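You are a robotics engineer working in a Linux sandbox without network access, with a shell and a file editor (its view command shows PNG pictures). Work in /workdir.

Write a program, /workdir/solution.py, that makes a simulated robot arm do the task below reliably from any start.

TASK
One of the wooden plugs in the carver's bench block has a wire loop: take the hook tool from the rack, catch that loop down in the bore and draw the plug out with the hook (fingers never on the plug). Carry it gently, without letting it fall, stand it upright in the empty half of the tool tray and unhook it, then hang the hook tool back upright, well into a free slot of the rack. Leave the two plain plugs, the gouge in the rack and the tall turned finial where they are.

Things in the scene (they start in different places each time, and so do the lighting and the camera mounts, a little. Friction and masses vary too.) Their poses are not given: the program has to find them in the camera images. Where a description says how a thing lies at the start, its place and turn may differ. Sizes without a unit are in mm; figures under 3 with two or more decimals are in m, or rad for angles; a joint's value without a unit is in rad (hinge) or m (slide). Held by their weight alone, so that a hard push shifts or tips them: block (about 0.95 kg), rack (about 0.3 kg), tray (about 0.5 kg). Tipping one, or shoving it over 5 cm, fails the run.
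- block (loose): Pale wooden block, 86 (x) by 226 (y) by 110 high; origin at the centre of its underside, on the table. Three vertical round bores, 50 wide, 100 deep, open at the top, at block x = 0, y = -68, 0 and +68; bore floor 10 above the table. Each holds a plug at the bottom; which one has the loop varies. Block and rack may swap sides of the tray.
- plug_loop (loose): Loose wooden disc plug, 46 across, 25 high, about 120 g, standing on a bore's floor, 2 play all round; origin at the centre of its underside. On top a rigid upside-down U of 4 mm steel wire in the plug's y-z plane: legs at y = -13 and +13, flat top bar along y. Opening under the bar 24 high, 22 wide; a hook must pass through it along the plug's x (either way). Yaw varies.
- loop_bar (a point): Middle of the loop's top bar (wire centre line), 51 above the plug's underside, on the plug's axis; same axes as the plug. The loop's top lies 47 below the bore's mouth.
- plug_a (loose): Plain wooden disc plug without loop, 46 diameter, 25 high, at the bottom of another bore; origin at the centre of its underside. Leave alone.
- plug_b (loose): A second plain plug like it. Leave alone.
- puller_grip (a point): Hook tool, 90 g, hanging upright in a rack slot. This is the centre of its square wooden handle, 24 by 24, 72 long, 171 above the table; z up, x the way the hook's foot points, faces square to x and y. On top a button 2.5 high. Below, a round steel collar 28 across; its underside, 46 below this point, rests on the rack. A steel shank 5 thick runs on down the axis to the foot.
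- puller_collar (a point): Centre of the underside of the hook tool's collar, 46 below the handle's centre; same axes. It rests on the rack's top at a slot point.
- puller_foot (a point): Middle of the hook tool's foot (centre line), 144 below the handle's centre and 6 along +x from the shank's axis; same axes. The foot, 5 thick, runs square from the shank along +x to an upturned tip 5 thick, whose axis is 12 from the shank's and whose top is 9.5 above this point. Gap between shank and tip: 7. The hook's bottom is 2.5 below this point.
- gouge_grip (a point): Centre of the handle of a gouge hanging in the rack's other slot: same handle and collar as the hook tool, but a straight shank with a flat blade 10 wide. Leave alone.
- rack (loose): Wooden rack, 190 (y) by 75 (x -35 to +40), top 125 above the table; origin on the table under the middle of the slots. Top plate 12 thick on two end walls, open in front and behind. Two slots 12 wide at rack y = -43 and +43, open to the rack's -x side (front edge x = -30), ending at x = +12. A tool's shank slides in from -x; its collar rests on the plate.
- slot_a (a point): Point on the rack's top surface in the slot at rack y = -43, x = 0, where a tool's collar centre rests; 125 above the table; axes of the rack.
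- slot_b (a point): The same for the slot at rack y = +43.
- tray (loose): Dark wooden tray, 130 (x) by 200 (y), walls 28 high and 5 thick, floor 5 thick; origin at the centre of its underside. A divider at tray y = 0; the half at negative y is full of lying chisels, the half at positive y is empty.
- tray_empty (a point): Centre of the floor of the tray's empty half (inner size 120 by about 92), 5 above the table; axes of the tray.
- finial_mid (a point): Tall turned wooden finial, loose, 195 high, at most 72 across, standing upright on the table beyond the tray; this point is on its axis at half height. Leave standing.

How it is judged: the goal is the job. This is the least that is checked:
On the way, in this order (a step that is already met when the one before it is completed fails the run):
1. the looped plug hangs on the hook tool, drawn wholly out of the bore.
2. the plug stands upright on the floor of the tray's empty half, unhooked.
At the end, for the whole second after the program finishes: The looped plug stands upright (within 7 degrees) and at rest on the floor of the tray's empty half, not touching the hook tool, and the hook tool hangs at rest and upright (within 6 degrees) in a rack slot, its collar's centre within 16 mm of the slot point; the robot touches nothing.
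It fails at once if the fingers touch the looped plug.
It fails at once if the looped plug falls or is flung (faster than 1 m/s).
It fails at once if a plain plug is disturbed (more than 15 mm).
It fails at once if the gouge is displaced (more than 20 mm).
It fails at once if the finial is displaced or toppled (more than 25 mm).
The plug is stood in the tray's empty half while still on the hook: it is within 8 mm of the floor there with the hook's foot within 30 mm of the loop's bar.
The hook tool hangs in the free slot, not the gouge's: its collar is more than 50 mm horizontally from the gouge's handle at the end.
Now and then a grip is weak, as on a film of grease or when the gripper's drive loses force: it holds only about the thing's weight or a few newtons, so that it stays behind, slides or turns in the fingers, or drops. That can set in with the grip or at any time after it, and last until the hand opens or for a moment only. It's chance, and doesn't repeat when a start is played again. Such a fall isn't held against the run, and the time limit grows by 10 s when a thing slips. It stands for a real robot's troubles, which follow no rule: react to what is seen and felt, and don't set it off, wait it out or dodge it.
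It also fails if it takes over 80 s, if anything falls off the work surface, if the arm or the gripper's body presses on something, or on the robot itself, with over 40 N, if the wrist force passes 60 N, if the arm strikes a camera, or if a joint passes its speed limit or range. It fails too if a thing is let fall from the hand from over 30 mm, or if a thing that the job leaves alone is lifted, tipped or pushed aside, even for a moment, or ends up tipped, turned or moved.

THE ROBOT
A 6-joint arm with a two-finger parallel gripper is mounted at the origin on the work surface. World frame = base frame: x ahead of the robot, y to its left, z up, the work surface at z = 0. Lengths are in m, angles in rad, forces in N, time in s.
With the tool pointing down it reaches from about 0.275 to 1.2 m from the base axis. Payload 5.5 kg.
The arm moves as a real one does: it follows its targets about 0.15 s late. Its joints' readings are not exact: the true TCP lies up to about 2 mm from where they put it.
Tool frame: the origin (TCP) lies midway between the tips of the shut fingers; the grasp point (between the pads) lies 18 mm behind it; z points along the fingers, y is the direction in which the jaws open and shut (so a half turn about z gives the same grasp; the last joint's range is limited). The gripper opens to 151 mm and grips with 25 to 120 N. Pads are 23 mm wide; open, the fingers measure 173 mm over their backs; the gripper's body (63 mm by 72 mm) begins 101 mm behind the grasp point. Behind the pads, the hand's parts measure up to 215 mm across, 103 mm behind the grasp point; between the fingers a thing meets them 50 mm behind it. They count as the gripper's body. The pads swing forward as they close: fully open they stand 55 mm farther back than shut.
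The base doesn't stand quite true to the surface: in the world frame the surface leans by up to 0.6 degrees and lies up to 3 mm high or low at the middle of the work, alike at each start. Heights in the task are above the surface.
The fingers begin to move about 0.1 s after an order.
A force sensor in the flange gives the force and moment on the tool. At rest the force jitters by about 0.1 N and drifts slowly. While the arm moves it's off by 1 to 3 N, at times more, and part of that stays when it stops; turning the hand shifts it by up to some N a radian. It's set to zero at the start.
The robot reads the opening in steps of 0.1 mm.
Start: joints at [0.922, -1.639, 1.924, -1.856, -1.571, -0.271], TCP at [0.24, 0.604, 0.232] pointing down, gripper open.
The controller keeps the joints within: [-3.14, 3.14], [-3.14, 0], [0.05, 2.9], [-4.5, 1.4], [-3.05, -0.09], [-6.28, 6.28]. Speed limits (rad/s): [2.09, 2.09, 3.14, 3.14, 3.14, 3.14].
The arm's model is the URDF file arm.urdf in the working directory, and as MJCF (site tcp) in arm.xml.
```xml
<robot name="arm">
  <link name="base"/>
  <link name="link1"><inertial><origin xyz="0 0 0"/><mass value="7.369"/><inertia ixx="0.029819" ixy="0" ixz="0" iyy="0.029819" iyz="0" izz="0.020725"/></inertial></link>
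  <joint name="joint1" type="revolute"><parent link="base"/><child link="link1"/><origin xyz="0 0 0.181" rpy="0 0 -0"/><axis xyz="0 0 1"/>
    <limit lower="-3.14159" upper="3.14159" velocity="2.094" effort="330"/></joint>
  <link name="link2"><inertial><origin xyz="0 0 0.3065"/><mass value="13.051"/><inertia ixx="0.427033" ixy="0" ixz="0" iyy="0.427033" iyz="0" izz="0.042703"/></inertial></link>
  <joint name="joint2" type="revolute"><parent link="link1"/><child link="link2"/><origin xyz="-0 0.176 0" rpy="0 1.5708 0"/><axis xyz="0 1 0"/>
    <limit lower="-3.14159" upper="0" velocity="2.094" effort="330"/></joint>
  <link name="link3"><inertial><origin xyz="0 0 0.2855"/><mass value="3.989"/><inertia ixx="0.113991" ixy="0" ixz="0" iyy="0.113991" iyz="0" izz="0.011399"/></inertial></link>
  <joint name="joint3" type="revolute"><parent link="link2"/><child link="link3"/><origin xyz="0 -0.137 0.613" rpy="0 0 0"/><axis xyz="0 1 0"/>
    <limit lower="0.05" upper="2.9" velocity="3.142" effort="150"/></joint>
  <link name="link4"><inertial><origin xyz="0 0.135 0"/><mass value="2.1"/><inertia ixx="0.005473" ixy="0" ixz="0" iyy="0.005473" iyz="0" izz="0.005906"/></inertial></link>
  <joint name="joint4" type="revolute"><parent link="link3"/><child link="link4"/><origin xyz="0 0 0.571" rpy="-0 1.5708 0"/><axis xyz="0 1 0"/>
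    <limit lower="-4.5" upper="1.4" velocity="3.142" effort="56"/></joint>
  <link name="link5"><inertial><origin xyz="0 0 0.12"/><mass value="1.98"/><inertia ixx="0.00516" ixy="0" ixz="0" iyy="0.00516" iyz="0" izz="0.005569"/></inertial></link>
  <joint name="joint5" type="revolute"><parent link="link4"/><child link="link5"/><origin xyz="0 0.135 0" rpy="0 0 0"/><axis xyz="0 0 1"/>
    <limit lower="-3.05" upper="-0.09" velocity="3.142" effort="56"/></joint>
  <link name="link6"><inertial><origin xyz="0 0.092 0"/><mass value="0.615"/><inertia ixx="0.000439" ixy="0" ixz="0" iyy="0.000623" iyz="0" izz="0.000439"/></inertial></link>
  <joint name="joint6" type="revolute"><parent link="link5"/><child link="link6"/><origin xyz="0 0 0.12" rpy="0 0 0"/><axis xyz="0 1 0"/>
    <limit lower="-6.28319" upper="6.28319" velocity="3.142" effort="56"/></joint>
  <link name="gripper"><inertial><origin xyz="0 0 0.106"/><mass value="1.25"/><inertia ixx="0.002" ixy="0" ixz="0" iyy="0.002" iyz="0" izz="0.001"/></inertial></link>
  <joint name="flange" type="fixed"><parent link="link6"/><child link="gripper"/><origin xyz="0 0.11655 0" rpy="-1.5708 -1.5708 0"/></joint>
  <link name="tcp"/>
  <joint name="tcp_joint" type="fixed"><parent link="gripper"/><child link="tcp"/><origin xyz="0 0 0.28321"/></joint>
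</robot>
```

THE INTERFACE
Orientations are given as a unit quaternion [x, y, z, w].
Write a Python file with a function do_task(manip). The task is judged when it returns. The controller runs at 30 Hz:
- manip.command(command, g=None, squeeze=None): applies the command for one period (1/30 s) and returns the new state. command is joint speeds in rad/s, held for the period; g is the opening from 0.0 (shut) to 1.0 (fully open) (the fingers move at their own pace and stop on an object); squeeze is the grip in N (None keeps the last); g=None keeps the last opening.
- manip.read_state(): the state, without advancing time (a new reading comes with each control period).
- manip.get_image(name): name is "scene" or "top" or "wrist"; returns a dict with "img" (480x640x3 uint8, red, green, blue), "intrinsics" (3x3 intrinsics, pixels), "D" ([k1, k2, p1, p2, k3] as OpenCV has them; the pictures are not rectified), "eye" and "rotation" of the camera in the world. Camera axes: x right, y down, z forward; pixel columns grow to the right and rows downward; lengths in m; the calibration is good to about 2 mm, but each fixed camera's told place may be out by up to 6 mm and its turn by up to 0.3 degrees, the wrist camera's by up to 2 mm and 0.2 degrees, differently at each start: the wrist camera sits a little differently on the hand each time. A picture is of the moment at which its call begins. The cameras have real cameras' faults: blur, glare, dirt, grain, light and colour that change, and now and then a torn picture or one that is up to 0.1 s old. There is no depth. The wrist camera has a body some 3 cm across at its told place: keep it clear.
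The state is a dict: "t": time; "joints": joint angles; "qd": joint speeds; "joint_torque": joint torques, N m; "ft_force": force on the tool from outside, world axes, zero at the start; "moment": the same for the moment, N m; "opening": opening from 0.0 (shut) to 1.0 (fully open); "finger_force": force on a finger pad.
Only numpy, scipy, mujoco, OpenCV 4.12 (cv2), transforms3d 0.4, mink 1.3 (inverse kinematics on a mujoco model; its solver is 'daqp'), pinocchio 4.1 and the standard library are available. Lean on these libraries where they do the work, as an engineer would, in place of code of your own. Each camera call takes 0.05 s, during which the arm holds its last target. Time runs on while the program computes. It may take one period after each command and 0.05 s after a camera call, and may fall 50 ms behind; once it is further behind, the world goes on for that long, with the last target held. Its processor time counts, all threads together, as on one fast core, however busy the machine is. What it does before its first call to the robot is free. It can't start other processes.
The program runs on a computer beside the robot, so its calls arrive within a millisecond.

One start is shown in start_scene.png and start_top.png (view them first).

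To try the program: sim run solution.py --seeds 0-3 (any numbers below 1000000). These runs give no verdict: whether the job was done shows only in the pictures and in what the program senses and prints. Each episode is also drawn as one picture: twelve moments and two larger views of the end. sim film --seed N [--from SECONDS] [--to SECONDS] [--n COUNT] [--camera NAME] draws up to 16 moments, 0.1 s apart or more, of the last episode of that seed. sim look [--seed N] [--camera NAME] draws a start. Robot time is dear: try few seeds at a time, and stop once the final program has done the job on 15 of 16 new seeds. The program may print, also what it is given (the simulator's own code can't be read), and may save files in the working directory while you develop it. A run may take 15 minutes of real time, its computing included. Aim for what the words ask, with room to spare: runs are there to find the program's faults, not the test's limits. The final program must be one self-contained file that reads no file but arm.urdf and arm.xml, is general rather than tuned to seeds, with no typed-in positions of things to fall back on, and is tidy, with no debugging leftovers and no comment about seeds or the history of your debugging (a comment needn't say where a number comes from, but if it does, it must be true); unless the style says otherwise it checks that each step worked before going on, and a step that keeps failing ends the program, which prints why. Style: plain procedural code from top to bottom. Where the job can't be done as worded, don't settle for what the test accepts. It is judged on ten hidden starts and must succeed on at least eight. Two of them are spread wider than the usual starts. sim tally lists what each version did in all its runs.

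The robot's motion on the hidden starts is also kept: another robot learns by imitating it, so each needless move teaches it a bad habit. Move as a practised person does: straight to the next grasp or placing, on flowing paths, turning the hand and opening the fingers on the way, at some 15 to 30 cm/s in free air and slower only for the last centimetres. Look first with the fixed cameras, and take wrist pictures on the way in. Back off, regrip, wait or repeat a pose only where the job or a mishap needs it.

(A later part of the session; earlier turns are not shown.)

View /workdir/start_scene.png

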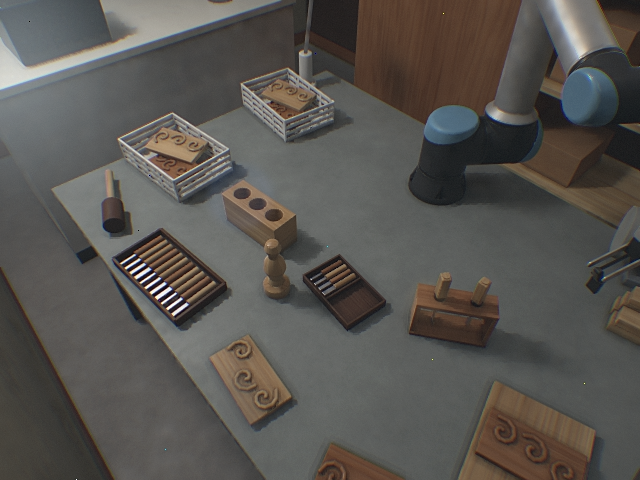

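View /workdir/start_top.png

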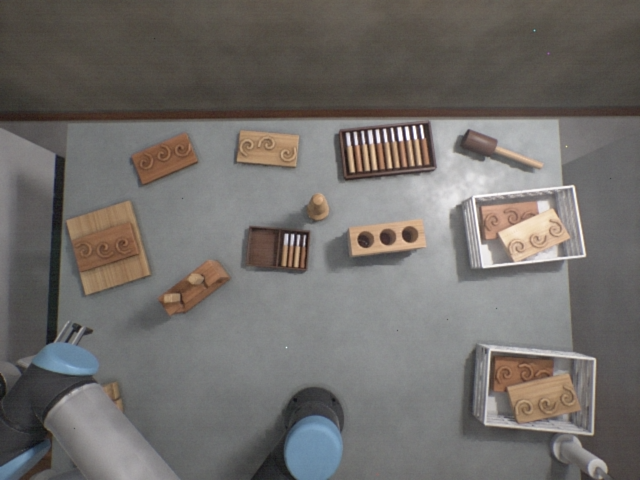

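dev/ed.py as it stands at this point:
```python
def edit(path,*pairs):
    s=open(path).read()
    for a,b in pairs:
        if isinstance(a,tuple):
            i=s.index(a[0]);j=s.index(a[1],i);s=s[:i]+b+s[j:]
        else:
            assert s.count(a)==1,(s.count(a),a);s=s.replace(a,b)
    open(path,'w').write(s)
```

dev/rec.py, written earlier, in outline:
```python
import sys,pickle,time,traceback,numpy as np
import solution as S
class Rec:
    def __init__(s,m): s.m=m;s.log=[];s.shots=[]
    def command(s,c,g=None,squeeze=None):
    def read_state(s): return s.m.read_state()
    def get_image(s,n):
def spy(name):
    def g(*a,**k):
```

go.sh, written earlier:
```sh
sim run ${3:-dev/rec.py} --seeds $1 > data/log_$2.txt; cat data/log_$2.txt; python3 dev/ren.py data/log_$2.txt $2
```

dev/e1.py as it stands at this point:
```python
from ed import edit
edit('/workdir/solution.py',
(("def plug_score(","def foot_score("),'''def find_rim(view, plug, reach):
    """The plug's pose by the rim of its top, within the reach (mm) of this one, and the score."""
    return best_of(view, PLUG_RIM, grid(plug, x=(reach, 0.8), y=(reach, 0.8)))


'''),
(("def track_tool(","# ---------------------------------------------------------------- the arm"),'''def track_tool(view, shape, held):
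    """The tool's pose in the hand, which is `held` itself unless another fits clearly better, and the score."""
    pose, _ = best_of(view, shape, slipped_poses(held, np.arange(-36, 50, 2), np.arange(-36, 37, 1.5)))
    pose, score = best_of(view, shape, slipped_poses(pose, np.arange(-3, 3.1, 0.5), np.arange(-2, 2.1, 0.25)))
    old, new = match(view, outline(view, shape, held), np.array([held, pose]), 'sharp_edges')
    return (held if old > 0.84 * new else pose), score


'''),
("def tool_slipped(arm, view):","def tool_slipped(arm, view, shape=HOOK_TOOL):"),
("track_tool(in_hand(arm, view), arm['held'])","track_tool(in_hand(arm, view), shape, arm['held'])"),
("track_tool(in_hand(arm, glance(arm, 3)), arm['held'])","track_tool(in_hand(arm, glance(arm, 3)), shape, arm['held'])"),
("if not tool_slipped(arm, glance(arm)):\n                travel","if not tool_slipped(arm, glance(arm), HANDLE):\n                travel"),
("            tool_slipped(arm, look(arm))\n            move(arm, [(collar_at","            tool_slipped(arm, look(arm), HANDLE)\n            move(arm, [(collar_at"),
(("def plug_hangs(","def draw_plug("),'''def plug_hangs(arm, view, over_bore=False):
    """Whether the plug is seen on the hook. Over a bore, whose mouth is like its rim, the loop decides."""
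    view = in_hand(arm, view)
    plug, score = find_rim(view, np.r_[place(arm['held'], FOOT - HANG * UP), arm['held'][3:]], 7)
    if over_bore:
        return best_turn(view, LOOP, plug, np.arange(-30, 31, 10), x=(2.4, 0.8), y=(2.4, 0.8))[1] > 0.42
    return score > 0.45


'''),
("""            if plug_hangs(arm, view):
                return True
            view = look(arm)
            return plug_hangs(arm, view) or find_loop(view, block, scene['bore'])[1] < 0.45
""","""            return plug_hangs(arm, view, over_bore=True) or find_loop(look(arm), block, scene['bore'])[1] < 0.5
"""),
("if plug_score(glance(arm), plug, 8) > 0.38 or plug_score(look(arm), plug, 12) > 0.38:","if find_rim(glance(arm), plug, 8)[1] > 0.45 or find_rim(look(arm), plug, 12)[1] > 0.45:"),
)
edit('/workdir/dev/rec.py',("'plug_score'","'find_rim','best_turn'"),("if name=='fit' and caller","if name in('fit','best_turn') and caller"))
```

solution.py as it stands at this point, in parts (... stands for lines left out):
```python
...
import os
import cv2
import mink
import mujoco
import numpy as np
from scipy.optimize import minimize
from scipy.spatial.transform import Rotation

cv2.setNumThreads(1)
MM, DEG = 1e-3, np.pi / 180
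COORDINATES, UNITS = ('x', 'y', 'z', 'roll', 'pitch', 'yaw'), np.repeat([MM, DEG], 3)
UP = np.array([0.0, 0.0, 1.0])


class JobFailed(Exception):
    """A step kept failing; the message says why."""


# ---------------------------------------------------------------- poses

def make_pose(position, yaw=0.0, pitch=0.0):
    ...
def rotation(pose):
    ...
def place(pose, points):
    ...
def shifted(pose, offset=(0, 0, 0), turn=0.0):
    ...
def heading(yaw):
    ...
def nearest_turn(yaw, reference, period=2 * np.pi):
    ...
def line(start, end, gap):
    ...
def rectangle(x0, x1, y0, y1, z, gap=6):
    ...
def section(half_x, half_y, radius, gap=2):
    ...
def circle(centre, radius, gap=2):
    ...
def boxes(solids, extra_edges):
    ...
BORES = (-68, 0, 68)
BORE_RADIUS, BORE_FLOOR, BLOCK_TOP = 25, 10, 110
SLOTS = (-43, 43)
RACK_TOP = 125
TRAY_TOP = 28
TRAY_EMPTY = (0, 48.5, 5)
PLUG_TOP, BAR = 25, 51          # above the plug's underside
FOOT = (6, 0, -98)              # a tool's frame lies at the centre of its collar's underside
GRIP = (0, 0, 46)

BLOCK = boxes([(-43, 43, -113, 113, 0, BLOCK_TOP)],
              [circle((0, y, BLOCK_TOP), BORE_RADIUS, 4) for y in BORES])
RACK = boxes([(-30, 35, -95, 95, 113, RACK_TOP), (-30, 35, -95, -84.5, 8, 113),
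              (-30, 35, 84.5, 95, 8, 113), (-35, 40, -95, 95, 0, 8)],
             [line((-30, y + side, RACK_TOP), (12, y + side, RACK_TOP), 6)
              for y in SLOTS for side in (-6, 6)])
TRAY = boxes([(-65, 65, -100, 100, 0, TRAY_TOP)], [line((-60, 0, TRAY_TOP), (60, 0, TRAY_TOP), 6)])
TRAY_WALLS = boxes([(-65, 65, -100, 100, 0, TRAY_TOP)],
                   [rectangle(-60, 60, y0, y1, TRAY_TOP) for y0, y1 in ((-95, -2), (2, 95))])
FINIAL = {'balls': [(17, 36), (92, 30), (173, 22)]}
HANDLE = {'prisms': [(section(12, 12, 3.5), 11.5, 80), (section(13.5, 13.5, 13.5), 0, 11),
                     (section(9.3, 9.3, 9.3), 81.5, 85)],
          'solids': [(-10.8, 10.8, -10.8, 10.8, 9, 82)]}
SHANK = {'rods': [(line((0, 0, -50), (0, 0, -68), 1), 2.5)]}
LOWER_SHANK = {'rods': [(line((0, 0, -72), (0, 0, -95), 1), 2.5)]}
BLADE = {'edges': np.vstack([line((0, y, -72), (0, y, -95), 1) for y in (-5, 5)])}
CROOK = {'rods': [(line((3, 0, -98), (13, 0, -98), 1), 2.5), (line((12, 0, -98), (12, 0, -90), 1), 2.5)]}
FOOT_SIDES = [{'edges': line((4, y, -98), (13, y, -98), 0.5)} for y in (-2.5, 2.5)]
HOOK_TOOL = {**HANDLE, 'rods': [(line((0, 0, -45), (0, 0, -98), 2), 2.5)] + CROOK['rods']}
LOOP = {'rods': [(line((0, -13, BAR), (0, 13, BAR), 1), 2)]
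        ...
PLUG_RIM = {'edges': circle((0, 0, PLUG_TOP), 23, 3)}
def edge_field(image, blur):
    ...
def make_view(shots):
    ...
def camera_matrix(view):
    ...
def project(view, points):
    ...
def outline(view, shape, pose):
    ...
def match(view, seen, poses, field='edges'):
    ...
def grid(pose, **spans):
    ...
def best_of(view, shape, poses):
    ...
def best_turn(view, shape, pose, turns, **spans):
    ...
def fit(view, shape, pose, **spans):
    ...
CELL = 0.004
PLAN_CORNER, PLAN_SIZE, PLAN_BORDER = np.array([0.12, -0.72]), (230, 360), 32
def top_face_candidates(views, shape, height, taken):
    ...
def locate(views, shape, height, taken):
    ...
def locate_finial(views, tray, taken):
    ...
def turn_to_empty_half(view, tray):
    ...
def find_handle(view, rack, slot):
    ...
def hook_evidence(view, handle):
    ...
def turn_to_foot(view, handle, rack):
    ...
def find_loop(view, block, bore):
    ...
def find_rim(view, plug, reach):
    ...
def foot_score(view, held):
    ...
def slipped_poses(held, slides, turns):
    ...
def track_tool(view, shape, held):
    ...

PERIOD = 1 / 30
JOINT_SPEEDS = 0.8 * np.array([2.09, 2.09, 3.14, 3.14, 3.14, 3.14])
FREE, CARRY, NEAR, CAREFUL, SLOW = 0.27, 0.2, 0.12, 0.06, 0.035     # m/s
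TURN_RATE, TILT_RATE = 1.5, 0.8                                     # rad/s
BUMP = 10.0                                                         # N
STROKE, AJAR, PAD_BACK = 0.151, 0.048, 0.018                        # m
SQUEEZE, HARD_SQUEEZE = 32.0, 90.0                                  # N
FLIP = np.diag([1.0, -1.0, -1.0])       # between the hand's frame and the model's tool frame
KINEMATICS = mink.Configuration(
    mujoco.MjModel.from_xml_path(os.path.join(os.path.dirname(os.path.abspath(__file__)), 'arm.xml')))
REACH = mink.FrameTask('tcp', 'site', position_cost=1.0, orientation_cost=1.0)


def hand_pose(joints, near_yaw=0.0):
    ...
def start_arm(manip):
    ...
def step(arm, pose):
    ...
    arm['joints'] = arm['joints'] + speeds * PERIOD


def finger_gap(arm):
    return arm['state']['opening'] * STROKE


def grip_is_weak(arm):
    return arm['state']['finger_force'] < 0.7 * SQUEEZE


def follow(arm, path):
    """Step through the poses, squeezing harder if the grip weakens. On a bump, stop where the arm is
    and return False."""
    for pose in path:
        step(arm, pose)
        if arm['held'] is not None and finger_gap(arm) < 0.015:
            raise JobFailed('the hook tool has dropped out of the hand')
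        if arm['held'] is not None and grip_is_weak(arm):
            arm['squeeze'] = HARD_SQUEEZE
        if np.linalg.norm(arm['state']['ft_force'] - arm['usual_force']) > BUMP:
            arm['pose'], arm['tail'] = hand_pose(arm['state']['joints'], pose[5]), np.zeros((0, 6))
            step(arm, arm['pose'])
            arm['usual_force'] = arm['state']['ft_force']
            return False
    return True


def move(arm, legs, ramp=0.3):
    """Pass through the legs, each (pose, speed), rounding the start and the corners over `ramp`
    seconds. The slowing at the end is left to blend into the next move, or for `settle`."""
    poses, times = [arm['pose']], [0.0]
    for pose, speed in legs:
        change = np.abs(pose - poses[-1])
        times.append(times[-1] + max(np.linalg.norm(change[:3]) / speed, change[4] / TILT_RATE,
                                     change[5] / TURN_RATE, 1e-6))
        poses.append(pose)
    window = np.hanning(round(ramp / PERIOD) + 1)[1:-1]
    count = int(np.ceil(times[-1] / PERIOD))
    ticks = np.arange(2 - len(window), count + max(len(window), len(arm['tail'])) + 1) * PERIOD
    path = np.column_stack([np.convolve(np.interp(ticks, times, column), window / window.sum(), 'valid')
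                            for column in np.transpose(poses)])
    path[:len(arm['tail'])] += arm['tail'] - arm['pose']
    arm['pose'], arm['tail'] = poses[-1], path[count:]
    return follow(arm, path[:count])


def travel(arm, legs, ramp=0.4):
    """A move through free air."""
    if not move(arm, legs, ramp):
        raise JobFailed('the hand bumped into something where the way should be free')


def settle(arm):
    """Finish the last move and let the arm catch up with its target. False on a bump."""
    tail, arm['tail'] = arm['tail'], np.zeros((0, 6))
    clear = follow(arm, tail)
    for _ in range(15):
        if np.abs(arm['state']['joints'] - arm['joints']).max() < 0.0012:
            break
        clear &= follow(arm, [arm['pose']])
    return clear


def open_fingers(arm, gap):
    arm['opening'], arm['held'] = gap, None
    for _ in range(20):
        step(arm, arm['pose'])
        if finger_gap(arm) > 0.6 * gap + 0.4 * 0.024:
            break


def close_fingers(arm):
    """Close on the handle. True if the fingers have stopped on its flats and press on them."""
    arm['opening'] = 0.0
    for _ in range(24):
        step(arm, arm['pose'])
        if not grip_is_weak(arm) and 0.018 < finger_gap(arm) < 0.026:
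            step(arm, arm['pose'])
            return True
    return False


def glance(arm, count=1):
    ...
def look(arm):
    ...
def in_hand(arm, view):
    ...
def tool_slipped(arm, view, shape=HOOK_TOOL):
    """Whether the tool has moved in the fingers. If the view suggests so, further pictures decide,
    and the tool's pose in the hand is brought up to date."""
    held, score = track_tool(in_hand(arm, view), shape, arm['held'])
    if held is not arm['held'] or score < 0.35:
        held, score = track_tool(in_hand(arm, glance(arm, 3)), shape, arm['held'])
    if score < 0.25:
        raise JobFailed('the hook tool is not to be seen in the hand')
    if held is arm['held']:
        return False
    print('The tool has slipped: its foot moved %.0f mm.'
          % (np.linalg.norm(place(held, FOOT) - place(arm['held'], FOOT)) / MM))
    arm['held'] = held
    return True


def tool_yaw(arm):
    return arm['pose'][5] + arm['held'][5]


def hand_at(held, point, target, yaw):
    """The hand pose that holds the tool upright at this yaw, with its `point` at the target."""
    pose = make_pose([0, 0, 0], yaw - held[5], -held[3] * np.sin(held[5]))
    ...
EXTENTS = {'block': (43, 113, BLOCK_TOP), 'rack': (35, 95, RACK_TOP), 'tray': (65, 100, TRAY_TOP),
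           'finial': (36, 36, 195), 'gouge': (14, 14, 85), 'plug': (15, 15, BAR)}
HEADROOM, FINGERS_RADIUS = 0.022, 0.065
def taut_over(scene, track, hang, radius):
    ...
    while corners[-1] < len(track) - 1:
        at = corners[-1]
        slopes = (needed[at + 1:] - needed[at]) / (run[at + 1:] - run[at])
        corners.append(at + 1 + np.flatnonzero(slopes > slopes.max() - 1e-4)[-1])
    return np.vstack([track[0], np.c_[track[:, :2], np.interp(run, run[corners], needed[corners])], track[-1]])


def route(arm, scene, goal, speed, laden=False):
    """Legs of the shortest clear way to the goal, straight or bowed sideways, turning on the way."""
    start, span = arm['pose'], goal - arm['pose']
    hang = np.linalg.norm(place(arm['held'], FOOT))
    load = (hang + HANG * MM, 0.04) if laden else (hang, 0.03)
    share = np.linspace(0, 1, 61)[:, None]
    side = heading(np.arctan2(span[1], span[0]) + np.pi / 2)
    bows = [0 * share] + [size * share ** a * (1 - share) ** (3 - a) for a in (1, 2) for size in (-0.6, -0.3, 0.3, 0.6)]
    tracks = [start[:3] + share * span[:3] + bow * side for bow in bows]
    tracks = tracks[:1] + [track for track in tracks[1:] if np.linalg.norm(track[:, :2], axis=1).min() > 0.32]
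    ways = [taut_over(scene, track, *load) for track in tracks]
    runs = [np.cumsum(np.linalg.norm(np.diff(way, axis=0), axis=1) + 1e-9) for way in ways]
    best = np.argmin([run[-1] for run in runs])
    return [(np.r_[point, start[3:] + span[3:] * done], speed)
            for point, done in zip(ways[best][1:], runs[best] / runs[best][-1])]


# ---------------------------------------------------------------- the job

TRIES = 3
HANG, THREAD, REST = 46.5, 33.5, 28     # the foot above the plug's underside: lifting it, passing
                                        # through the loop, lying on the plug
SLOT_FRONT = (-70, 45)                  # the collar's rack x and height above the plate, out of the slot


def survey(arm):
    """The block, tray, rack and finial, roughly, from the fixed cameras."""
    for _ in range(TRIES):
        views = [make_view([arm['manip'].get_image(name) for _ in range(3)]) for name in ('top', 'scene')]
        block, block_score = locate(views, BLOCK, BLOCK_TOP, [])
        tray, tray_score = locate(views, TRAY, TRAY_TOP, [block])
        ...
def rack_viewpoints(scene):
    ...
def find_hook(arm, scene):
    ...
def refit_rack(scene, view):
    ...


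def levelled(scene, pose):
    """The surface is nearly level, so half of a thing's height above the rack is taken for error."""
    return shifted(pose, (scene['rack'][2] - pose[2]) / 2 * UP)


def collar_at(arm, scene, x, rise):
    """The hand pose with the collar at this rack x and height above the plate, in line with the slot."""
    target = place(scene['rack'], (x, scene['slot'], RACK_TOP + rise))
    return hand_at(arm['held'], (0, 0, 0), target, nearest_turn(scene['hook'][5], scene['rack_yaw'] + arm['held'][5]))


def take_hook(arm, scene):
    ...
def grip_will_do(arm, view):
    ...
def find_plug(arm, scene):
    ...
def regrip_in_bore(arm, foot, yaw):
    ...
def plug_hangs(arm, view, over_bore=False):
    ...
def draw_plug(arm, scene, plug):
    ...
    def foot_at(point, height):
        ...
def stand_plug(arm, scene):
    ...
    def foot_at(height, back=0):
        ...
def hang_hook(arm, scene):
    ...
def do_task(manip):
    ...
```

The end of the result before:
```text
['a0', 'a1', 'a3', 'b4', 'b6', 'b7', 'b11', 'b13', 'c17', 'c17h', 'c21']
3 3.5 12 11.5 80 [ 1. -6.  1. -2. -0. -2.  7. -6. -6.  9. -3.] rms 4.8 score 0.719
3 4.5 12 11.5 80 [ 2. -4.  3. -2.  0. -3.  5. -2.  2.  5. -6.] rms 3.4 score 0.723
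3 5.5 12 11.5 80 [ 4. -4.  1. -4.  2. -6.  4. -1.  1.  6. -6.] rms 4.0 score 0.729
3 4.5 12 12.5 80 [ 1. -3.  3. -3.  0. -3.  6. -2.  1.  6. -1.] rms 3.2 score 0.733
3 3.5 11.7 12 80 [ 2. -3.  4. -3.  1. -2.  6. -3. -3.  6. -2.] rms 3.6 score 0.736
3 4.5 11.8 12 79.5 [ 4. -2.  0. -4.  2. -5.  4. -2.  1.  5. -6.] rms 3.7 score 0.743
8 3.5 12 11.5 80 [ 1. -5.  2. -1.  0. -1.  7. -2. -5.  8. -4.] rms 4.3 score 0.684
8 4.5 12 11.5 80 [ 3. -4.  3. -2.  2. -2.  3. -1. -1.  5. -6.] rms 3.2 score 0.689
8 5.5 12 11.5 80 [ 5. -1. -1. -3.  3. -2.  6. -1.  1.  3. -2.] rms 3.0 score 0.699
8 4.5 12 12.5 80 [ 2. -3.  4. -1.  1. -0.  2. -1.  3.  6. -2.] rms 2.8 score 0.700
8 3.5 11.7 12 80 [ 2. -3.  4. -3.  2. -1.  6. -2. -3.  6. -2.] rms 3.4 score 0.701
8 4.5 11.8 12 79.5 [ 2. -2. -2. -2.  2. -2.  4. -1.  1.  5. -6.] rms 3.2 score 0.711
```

```bash
cd /workdir; cat > dev/e3.py <<'E'
from ed import edit
edit('/workdir/solution.py',
("(section(12, 12, 3.5), 11.5, 80)","(section(12, 12, 4.5), 12.3, 80)"),
(("def grip_is_weak(","def move("),'''def grip_is_weak(arm):
    return arm['state']['finger_force'] < 0.7 * SQUEEZE


def follow(arm, path, heed_grip=False):
    """Step through the poses, squeezing harder if the grip weakens. Returns False if the arm was
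    stopped short: at once by a bump or, with `heed_grip`, smoothly by a weakening grip."""
    for index, pose in enumerate(path):
        was_weak = grip_is_weak(arm)
        step(arm, pose)
        if arm['held'] is not None and finger_gap(arm) < 0.015:
            raise JobFailed('the hook tool has dropped out of the hand')
        if np.linalg.norm(arm['state']['ft_force'] - arm['usual_force']) > BUMP:
            arm['pose'], arm['tail'] = hand_pose(arm['state']['joints'], pose[5]), np.zeros((0, 6))
            step(arm, arm['pose'])
            arm['usual_force'] = arm['state']['ft_force']
            return False
        if arm['held'] is not None and grip_is_weak(arm):
            arm['squeeze'] = HARD_SQUEEZE
            if heed_grip and index and not was_weak:
                arm['tail'] = pose + np.outer(np.cumsum(np.linspace(0.9, 0, 8)), pose - path[index - 1])
                arm['pose'] = arm['tail'][-1]
                return False
    return True


'''),
("def move(arm, legs, ramp=0.3):","def move(arm, legs, ramp=0.3, heed_grip=False):"),
("    return follow(arm, path[:count])","    return follow(arm, path[:count], heed_grip)"),
("def travel(arm, legs, ramp=0.4):","def travel(arm, legs, ramp=0.3):"),
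(("def settle(","def close_fingers("),'''def settle(arm):
    """Finish the last move and let the arm catch up with its target."""
    tail, arm['tail'] = arm['tail'], np.zeros((0, 6))
    follow(arm, tail)
    for _ in range(15):
        if np.abs(arm['state']['joints'] - arm['joints']).max() < 0.0012:
            return
        follow(arm, [arm['pose']])


def open_fingers(arm, gap):
    arm['opening'], arm['held'] = gap, None
    for _ in range(30):
        step(arm, arm['pose'])
        if finger_gap(arm) > gap - 0.004:
            return
    raise JobFailed('the fingers do not open')


'''),
("0.018 < finger_gap(arm) < 0.026","0.018 < finger_gap(arm) < 0.029"),
("""    if held is arm['held']:
        return False
""","""    if held is arm['held']:
        return False
"""),
("""    arm['held'] = held
    return True
""","""    arm['held'] = held
    return True


def update_grip(arm, view):
    if tool_slipped(arm, view):
        arm['squeeze'] = HARD_SQUEEZE


def sits_well(held):
    """Whether the tool is high and upright enough in the fingers, and turned right, to work with."""
    return held[2] > COLLAR_IN_HAND - 0.018 and abs(held[3]) < 10 * DEG and abs(np.sin(held[5])) > 0.7
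"""),
("SQUEEZE, HARD_SQUEEZE = 32.0, 90.0 ","COLLAR_IN_HAND = PAD_BACK - GRIP[2] * MM\nSQUEEZE, HARD_SQUEEZE = 32.0, 90.0 "),
("def route(arm, scene, goal, speed, laden=False):","def route(arm, scene, goal, laden):"),
("""    return [(np.r_[point, start[3:] + span[3:] * done], speed)
            for point, done in zip(ways[best][1:], runs[best] / runs[best][-1])]
""","""    return [(np.r_[point, start[3:] + span[3:] * done], CARRY if laden else FREE)
            for point, done in zip(ways[best][1:], runs[best] / runs[best][-1])]


def carry(arm, scene, point, target, yaw, laden=False):
    \"\"\"Bring the tool's `point` to the target, gently if laden with the plug. If the grip is felt to
    weaken on the way, see how the tool now hangs and find the way anew.\"\"\"
    for _ in range(TRIES):
        legs = route(arm, scene, hand_at(arm['held'], point, target, yaw), laden)
        if move(arm, legs, 0.8 if laden else 0.4, heed_grip=True):
            return
        update_grip(arm, look(arm))
    raise JobFailed('the hook tool keeps slipping or bumping on the way')
"""),
("TRIES = 3\n",""),
("UP = np.array([0.0, 0.0, 1.0])\n","UP = np.array([0.0, 0.0, 1.0])\nTRIES = 3\n"),
("""SLOT_FRONT = (-70, 45)                  # the collar's rack x and height above the plate, out of the slot
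""","""SLOT_FRONT = (-70, 45)                  # the collar's rack x and height above the plate, out of the slot
BESIDE_LOOP = 0.0135                    # from a bore's axis to midway between the loop's wire and the wall
"""),
)
s=open('/workdir/solution.py').read()
s=s[:s.index("def collar_at(")]+'''def slot_point(scene, x, rise):
    return place(scene['rack'], (x, scene['slot'], RACK_TOP + rise))


def collar_at(arm, scene, x, rise):
    """The hand pose with the collar in line with the slot, at this rack x and height above the plate."""
    return hand_at(arm['held'], COLLAR, slot_point(scene, x, rise), tool_yaw(arm))


def take_hook(arm, scene):
    """Grasp the handle with the foot pointing along the jaws' travel, and slide the tool out."""
    for attempt in range(TRIES + 1):
        hook = scene['hook']
        scene['grasp_yaw'] = nearest_turn(hook[5] + np.pi / 2, arm['pose'][5], np.pi)
        grasp = make_pose(place(hook, GRIP) - PAD_BACK * UP, scene['grasp_yaw'])
        arm['opening'] = AJAR
        from_above = [] if attempt else [(shifted(grasp, 0.085 * UP), FREE), (shifted(grasp, 0.015 * UP), 0.15)]
        travel(arm, from_above + [(grasp, CAREFUL)], 0.4)
        settle(arm)
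        gripped = close_fingers(arm)
        view = glance(arm, 3)
        refit_rack(scene, view)
        view = in_hand(arm, view)
        held = make_pose(COLLAR_IN_HAND * UP, nearest_turn(hook[5] - grasp[5], 0))
        held, _ = best_turn(view, HANDLE, held, np.arange(-18, 19, 6), x=(8, 1), y=(4, 1))
        arm['held'], score = fit(view, HANDLE, held, x=(0, 0.5), y=(0, 0.5), yaw=(0, 3))
        if score > 0.3:
            scene['hook'] = make_pose(hook[:3], tool_yaw(arm))
        if gripped and score > 0.3:
            x = (hook[:3] - scene['rack'][:3]) @ heading(scene['rack'][5]) / MM
            travel(arm, [(collar_at(arm, scene, x, 35), 0.08)])
            if not (tool_slipped(arm, glance(arm), HANDLE) or grip_is_weak(arm)):
                travel(arm, [(collar_at(arm, scene, *SLOT_FRONT), NEAR)])
                return
            tool_slipped(arm, look(arm), HANDLE)
            move(arm, [(collar_at(arm, scene, x, 0.5), CAREFUL)])
            settle(arm)
        print('The grip on the handle does not hold; gripping again.')
        open_fingers(arm, AJAR)
        arm['squeeze'] = SQUEEZE
    raise JobFailed('the hook tool cannot be lifted from the rack')


def foot_is_seen(arm, view):
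    """Whether the foot is seen along the jaws' travel. If it points the other way, the tool's pose is put right."""
    view, held = in_hand(arm, view), arm['held']
    if foot_score(view, held) > 0.15:
        return True
    reverse = np.r_[held[:3], -held[3], 0.0, nearest_turn(held[5] + np.pi, 0)]
    if foot_score(view, reverse) > 0.3:
        arm['held'] = reverse
        return True
    return False


def find_plug(arm, scene):
    """Look down the bores for the loop. Returns the plug's pose, or None if the tool must be gripped anew."""
    foot_missed = 0
    for attempt in range(TRIES):
        yaw = arm['pose'][5] + (np.pi / 4 if attempt else 0.0)
        above = place(scene['block'], (0, 0, BLOCK_TOP + 27)) - 0.072 * heading(yaw)
        carry(arm, scene, FOOT, above, yaw + arm['held'][5])
        view = look(arm)
        update_grip(arm, view)
        foot_seen = foot_is_seen(arm, view)
        foot_missed += not foot_seen
        if foot_missed == 2:
            print('The foot does not point along the jaws.')
            arm['held'] = make_pose(arm['held'][:3], 0.0)
        if not sits_well(arm['held']):
            return None
        block, block_score = fit(view, BLOCK, scene['block'], x=(18, 2), y=(18, 2), z=(0, 3), yaw=(4, 2))
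        plugs, scores = zip(*[find_loop(view, block, bore) for bore in BORES])
        second, first = np.argsort(scores)[-2:]
        if foot_seen and block_score > 0.4 and scores[first] > max(0.4, scores[second] + 0.12):
            scene.update(block=block, bore=BORES[first])
            return plugs[first]
    raise JobFailed('no loop is to be seen in the bores')


def regrip_on_plug(arm, plug, yaw):
    """Rest the hook on the standing plug, which pushes a weakly held tool back up, then open the
    fingers just long enough to take a new grip."""
    print('The grip is weak; resting the hook on the plug and gripping again.')
    tool_slipped(arm, look(arm))
    foot, pushed_back = place(plug, REST * UP), shifted(arm['held'], (COLLAR_IN_HAND - arm['held'][2]) * UP)
    move(arm, [(hand_at(arm['held'], FOOT, foot, yaw), CAREFUL), (hand_at(pushed_back, FOOT, foot, yaw), SLOW)])
    tool_slipped(arm, look(arm))
    held = arm['held']
    open_fingers(arm, 0.03)
    arm['squeeze'] = SQUEEZE
    close_fingers(arm)
    arm['held'], score = fit(in_hand(arm, glance(arm, 3)), HANDLE, held, x=(12, 1), y=(0, 1), roll=(7, 0.5))
    if score < 0.3:
        raise JobFailed('the hook tool was lost while gripping it again')


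def plug_hangs(arm, view, over_bore=False):
    """Whether the plug is seen on the hook. Over a bore, whose mouth is like its rim, the loop decides."""
    view = in_hand(arm, view)
    plug, score = find_rim(view, np.r_[place(arm['held'], FOOT - HANG * UP), arm['held'][3:]], 7)
    if over_bore:
        return best_turn(view, LOOP, plug, np.arange(-30, 31, 10), x=(2.4, 0.8), y=(2.4, 0.8))[1] > 0.42
    return score > 0.45


def aim_at_loop(arm, scene, plug):
    """Turn the hook square to the loop just over the bore, and measure the plug again from there.
    Returns its pose, with x the way the foot points, or None if the hook cannot go down."""
    yaw = nearest_turn(plug[5], tool_yaw(arm), np.pi)
    over = place(scene['block'], (0, scene['bore'], BLOCK_TOP + 20)) - BESIDE_LOOP * heading(yaw)
    travel(arm, [(hand_at(arm['held'], FOOT, over, yaw), 0.15)], 0.4)
    view = look(arm)
    update_grip(arm, view)
    scene['block'], _ = fit(view, BLOCK, scene['block'], x=(6, 2), y=(6, 2), yaw=(0, 1))
    plug, score = find_loop(view, scene['block'], scene['bore'])
    if score < 0.35 or not sits_well(arm['held']):
        return None
    floor = place(levelled(scene, scene['block']), (0, scene['bore'], BORE_FLOOR))
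    return make_pose([*plug[:2], floor[2]], nearest_turn(plug[5], yaw, np.pi))


def draw_plug(arm, scene, plug):
    """Lower the hook beside the loop, pass it under the bar and lift. True if the plug has come."""
    yaw, under, mouth = plug[5], plug[:3], BLOCK_TOP - BORE_FLOOR
    centre = np.r_[place(scene['block'], (0, scene['bore'], 0))[:2], under[2]]
    beside = (under + centre) / 2 - BESIDE_LOOP * heading(yaw)

    def foot_at(point, height):
        return hand_at(arm['held'], FOOT, point + height * MM * UP, yaw)

    if move(arm, [(foot_at(beside, mouth + 8), CAREFUL), (foot_at(beside, THREAD + 7), CAREFUL),
                  (foot_at(beside, THREAD), SLOW), (foot_at(under, THREAD), SLOW)]):
        for _ in range(TRIES):
            if not move(arm, [(foot_at(under, HANG), SLOW), (foot_at(centre, HANG + 20), CAREFUL)]):
                break
            if tool_slipped(arm, glance(arm)) or grip_is_weak(arm):
                regrip_on_plug(arm, plug, yaw)
                continue
            if not move(arm, [(foot_at(centre, HANG + mouth + 24), NEAR)]):
                break
            view = glance(arm)
            update_grip(arm, view)
            if plug_hangs(arm, view, over_bore=True) or find_loop(look(arm), scene['block'], scene['bore'])[1] < 0.5:
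                return True
            print('The hook has missed the loop.')
            return False
        move(arm, [(foot_at(under, THREAD), CAREFUL)])
    print('The hook has met resistance in the bore; backing out.')
    out = foot_at(beside, mouth + 27)
    move(arm, [(np.r_[out[:2], arm['pose'][2] + 0.002, out[3:]], SLOW)])
    travel(arm, [(out, CAREFUL)])
    return False


def stand_plug(arm, scene):
    """Carry the plug to the tray, stand it there and unhook it. False if it is not on the hook."""
    yaw = tool_yaw(arm)
    carry(arm, scene, FOOT, place(scene['tray'], TRAY_EMPTY + (HANG + 47) * UP), yaw, laden=True)
    view = look(arm)
    update_grip(arm, view)
    if not (plug_hangs(arm, view) or plug_hangs(arm, look(arm))):
        print('The plug is not on the hook.')
        return False
    scene['tray'], score = fit(view, TRAY_WALLS, scene['tray'], x=(18, 2), y=(18, 2), z=(0, 2), yaw=(4, 2))
    if score < 0.3:
        raise JobFailed('the tray is not where it was seen')
    plug = make_pose(place(levelled(scene, scene['tray']), TRAY_EMPTY), yaw)

    def foot_at(x, height):
        return hand_at(arm['held'], FOOT, place(plug, (x, 0, height)), yaw)

    for attempt in range(TRIES):
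        height, back = THREAD - 2 * attempt, 21 + 4 * attempt
        if not move(arm, [(foot_at(0, HANG + 10), NEAR), (foot_at(0, height), SLOW)]):
            travel(arm, [(shifted(arm['pose'], 0.005 * UP), SLOW)])
        if grip_is_weak(arm):
            regrip_on_plug(arm, plug, yaw)
            move(arm, [(foot_at(0, height), SLOW)])
        out = foot_at(-back, BAR + 24)
        move(arm, [(np.r_[out[:2], arm['pose'][2], out[3:]], 0.05), (out, 0.08)])
        if find_rim(glance(arm), plug, 8)[1] > 0.45 or find_rim(look(arm), plug, 12)[1] > 0.45:
            scene['plug'] = plug
            return True
        view = look(arm)
        update_grip(arm, view)
        if not plug_hangs(arm, view):
            raise JobFailed('the plug is not standing where it was put in the tray')
    raise JobFailed('the plug does not come off the hook')


def hang_hook(arm, scene):
    """Slide the tool into its slot, let it go, rise clear and see that it hangs there."""
    yaw = scene['grasp_yaw'] + arm['held'][5]
    carry(arm, scene, COLLAR, slot_point(scene, *SLOT_FRONT), yaw)
    view = look(arm)
    refit_rack(scene, view)
    update_grip(arm, view)
    arm['held'], _ = fit(in_hand(arm, view), HOOK_TOOL, arm['held'], x=(3, 0.5), roll=(2, 0.25))
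    travel(arm, [(collar_at(arm, scene, -50, 34), NEAR), (collar_at(arm, scene, 0, 12), 0.09)])
    move(arm, [(collar_at(arm, scene, 0, 0.5), SLOW)])
    settle(arm)
    open_fingers(arm, AJAR)
    arm['squeeze'] = SQUEEZE
    travel(arm, [(make_pose(slot_point(scene, 0, 105), arm['pose'][5]), 0.18)], 0.4)
    handle, score = find_handle(look(arm), scene['rack'], scene['slot'])
    if score < 0.35:
        raise JobFailed('the hook tool is not hanging in its slot')
    scene['hook'] = make_pose(handle[:3], nearest_turn(handle[5], yaw, np.pi / 2))


def do_task(manip):
    arm = start_arm(manip)
    try:
        scene = survey(arm)
        find_hook(arm, scene)
        take_hook(arm, scene)
        for _ in range(TRIES + 1):
            if not sits_well(arm['held']):
                print('The tool sits badly in the fingers; hanging it up to grip it again.')
                hang_hook(arm, scene)
                take_hook(arm, scene)
            plug = find_plug(arm, scene)
            if plug is not None:
                plug = aim_at_loop(arm, scene, plug)
            if plug is not None and draw_plug(arm, scene, plug) and stand_plug(arm, scene):
                break
        else:
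            raise JobFailed('the plug could not be drawn out and brought to the tray')
        hang_hook(arm, scene)
        print('Done: the plug stands in the tray and the hook tool hangs in the rack.')
    except JobFailed as reason:
        print('Stopped:', reason)
'''
s=s.replace("""FOOT = (6, 0, -98)              # a tool's frame lies at the centre of its collar's underside
GRIP = (0, 0, 46)
""","""COLLAR, GRIP, FOOT = (0, 0, 0), (0, 0, 46), (6, 0, -98)     # points of the hook tool
""")
open('/workdir/solution.py','w').write(s)
E
python3 dev/e3.py
cat > dev/fault.py <<'E'
# Development only: injects faults to exercise the recoveries. The fault is read from dev/fault.txt.
import sys;sys.path.insert(0,'/workdir/dev')
import rec,numpy as np
from rec import S
F=open('/workdir/dev/fault.txt').read().split()
def where():
    f=sys._getframe(1);n=[]
    while f:
        if f.f_globals is S.__dict__: n.append(f.f_code.co_name)
        f=f.f_back
    return n
cnt={}
base=rec.Rec.command
def command(s,c,g=None,squeeze=None):
    w=where()
    for f in F:
        if f.startswith('slide:'):
            _,fn,at,n=f.split(':')
            if fn in w or cnt.get(f,0)>=int(at):
                cnt[f]=cnt.get(f,0)+1
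                if int(at)<=cnt[f]<int(at)+int(n): g=.0243/.151
    return base(s,c,g,squeeze)
rec.Rec.command=command
for f in F:
    if f.startswith('turn:'):
        def tf(*a,_f=S.turn_to_foot,_d=float(f.split(':')[1])): return S.shifted(_f(*a),turn=np.radians(_d))
        S.turn_to_foot=tf
    if f.startswith('aim:'):
        def aim(*a,_f=S.aim_at_loop,_d=float(f.split(':')[1])):
            p=_f(*a);cnt['aim']=cnt.get('aim',0)+1
            return S.shifted(p,[0,0,_d*1e-3]) if cnt['aim']==1 else p
        S.aim_at_loop=aim
do_task=rec.do_task
E
echo "slide:find_plug:25:2 turn:180" > dev/fault.txt; bash dev/go.sh 22 f dev/fault.py
echo "slide:stand_plug:22:1 aim:26" > dev/fault.txt; bash dev/go.sh 23 f dev/fault.py
```

```text
seed 22: ran (15.95 s, 0.58 s of it while the program computed)
  peaks (forces smoothed over 0.04 s; joint_speed as a share of its limit): {'wrist_N': 48.27, 'joint_speed': 0.67}
  printed:
    349027725298
    The tool has slipped: its foot moved 7 mm.
    The hook met resistance in the bore; backing out.
    Stopped: the hand bumped into something where the way should be free
    finger force [25. 32. 90. 99.]
    survey:locate=0.89 survey:locate=0.73 survey:locate=0.59 survey:locate=0.52 find_hook:fit=0.68 find_hook:find_h=0.63 find_hook:find_h=0.66 find_hook:hook_e=-0.47 find_hook:hook_e=0.84 take_hook:fit=0.67 refit_rac:fit=0.38 tool_slip:track_=0.66 tool_slip:track_=0.59 tool_slip:track_=0.59 <genexpr>:foot_s=0.42 <genexpr>:foot_s=0.40 find_plug:fit=0.72 find_plug:find_l=0.23 find_plug:find_l=0.09 find_plug:find_l=0.76 draw_plug:fit=0.80 draw_plug:find_l=0.88 tool_slip:track_=0.57
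seed 22 drawn, picture: /workdir/pics/film_53_22.png
1 run
seed 23: stopped at 0.00 s: the program stopped with an error, or used up its computing time (0.0 s)
  peaks (forces smoothed over 0.04 s; joint_speed as a share of its limit): {'wrist_N': 0.0, 'joint_speed': 0.0}
  printed:
    Traceback (most recent call last):
      File "/workdir/dev/fault.py", line 29, in <module>
        def aim(*a,_f=S.aim_at_loop,_d=float(f.split(':')[1])):
                      ^^^^^^^^^^^^^
    AttributeError: module 'solution' has no attribute 'aim_at_loop'
1 run
  File "/workdir/dev/e3.py", line 62
    ""","""    arm['held'] = held
        ^^^^^^^^^^^^^^^^^^^^^^^^^
SyntaxError: invalid syntax. Perhaps you forgot a comma?
```

```bash
cd /workdir; python3 - <<'E'
s=open('dev/e3.py').read()
s=s.replace('''    """Whether the tool is high and upright enough in the fingers, and turned right, to work with."""''','''    \\"\\"\\"Whether the tool is high and upright enough in the fingers, and turned right, to work with.\\"\\"\\"''')
open('dev/e3.py','w').write(s)
E
python3 dev/e3.py && cat > dev/e4.py <<'E'
from ed import edit
edit('/workdir/solution.py',
("""        if np.linalg.norm(arm['state']['ft_force'] - arm['usual_force']) > BUMP:
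            arm['pose'], arm['tail'] = hand_pose(arm['state']['joints'], pose[5]), np.zeros((0, 6))
            step(arm, arm['pose'])
            arm['usual_force'] = arm['state']['ft_force']
            return False
""","""        push = arm['state']['ft_force'] - arm['usual_force']
        if np.linalg.norm(push) > BUMP:
            give_way(arm, push, pose[5])
            return False
"""),
("def follow(",'''def give_way(arm, push, yaw):
    """Stop where the arm is, and yield a little to the push."""
    arm['pose'] = shifted(hand_pose(arm['state']['joints'], yaw), 0.003 * push / np.linalg.norm(push))
    arm['tail'] = np.zeros((0, 6))
    for _ in range(9):
        step(arm, arm['pose'])
    arm['usual_force'] = arm['state']['ft_force']


def follow('''),
("arm['pose'][2] + 0.002, out[3:]], SLOW)","arm['pose'][2], out[3:]], SLOW)"),
("""        if not move(arm, [(foot_at(0, HANG + 10), NEAR), (foot_at(0, height), SLOW)]):
            travel(arm, [(shifted(arm['pose'], 0.005 * UP), SLOW)])
""","""        move(arm, [(foot_at(0, HANG + 10), NEAR), (foot_at(0, height), SLOW)])
"""),
("""    update_grip(arm, view)
    scene['block'], _ =""","""    update_grip(arm, view)
    foot_is_seen(arm, view)
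    scene['block'], _ ="""),
("    if score < 0.35 or not sits_well(arm['held']):","    if score < 0.35 or np.cos(tool_yaw(arm) - yaw) < 0 or not sits_well(arm['held']):"),
)
E
python3 dev/e4.py
echo "slide:find_plug:25:3 turn:180" > dev/fault.txt; bash dev/go.sh 22 f dev/fault.py
echo "slide:stand_plug:22:2 aim:26" > dev/fault.txt; bash dev/go.sh 23 f dev/fault.py
```

```text
seed 22: ran (32.77 s, 0.63 s of it while the program computed)
  peaks (forces smoothed over 0.04 s; joint_speed as a share of its limit): {'wrist_N': 33.43, 'joint_speed': 0.66}
  printed:
    412856191283
    The hook has met resistance in the bore; backing out.
    Done: the plug stands in the tray and the hook tool hangs in the rack.
    finger force [28. 32. 90. 96.]
    survey:locate=0.89 survey:locate=0.73 survey:locate=0.59 survey:locate=0.52 find_hook:fit=0.68 find_hook:find_h=0.65 find_hook:find_h=0.68 find_hook:hook_e=-0.45 find_hook:hook_e=0.83 refit_rac:fit=0.45 take_hook:best_t=0.67 take_hook:fit=0.69 tool_slip:track_=0.70 tool_slip:track_=0.62 tool_slip:track_=0.60 foot_is_s:foot_s=0.35 find_plug:fit=0.74 find_plug:find_l=0.23 find_plug:find_l=0.08 find_plug:find_l=0.77 tool_slip:track_=0.58 foot_is_s:foot_s=0.15 aim_at_lo:fit=0.80 aim_at_lo:find_l=0.85 tool_slip:track_=0.59 foot_is_s:foot_s=-0.02 foot_is_s:foot_s=0.30 find_plug:fit=0.88 find_plug:find_l=0.20 find_plug:find_l=0.04 find_plug:find_l=0.74 tool_slip:track_=0.62 foot_is_s:foot_s=0.65 aim_at_lo:fit=0.69 aim_at_lo:find_l=0.75 tool_slip:track_=0.56 tool_slip:track_=0.57 plug_hang:find_r=0.60 plug_hang:best_t=0.59 tool_slip:track_=0.56 plug_hang:find_r=0.77 stand_plu:fit=0.69 stand_plu:find_r=0.83 refit_rac:fit=0.59 tool_slip:track_=0.66 hang_hook:fit=0.67 hang_hook:find_h=0.67
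seed 22 drawn, picture: /workdir/pics/film_55_22.png
1 run
seed 23: ran (34.28 s, 0.55 s of it while the program computed)
  peaks (forces smoothed over 0.04 s; joint_speed as a share of its limit): {'wrist_N': 4.86, 'joint_speed': 0.44}
  printed:
    488644350270
    The hook has missed the loop.
    The tool has slipped: its foot moved 14 mm.
    Done: the plug stands in the tray and the hook tool hangs in the rack.
    finger force [26. 32. 32. 91.]
    survey:locate=0.87 survey:locate=0.81 survey:locate=0.67 survey:locate=0.55 find_hook:fit=0.72 find_hook:find_h=0.78 find_hook:find_h=0.72 find_hook:hook_e=-0.61 find_hook:hook_e=0.43 refit_rac:fit=0.51 take_hook:best_t=0.66 take_hook:fit=0.67 tool_slip:track_=0.69 tool_slip:track_=0.68 foot_is_s:foot_s=0.57 find_plug:fit=0.84 find_plug:find_l=0.23 find_plug:find_l=0.88 find_plug:find_l=0.22 tool_slip:track_=0.68 foot_is_s:foot_s=0.69 aim_at_lo:fit=0.64 aim_at_lo:find_l=0.74 tool_slip:track_=0.60 tool_slip:track_=0.68 plug_hang:find_r=0.82 plug_hang:best_t=0.24 draw_plug:find_l=0.83 tool_slip:track_=0.72 foot_is_s:foot_s=0.67 find_plug:fit=0.75 find_plug:find_l=0.28 find_plug:find_l=0.89 find_plug:find_l=0.30 tool_slip:track_=0.67 foot_is_s:foot_s=0.68 aim_at_lo:fit=0.65 aim_at_lo:find_l=0.75 tool_slip:track_=0.57 tool_slip:track_=0.59 plug_hang:find_r=0.60 plug_hang:best_t=0.69 tool_slip:track_=0.56 tool_slip:track_=0.56 tool_slip:track_=0.55 plug_hang:find_r=0.71 stand_plu:fit=0.57 stand_plu:find_r=0.83 refit_rac:fit=0.60 tool_slip:track_=0.62 hang_hook:fit=0.63 hang_hook:find_h=0.66
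seed 23 drawn, picture: /workdir/pics/film_56_23.png
1 run
```

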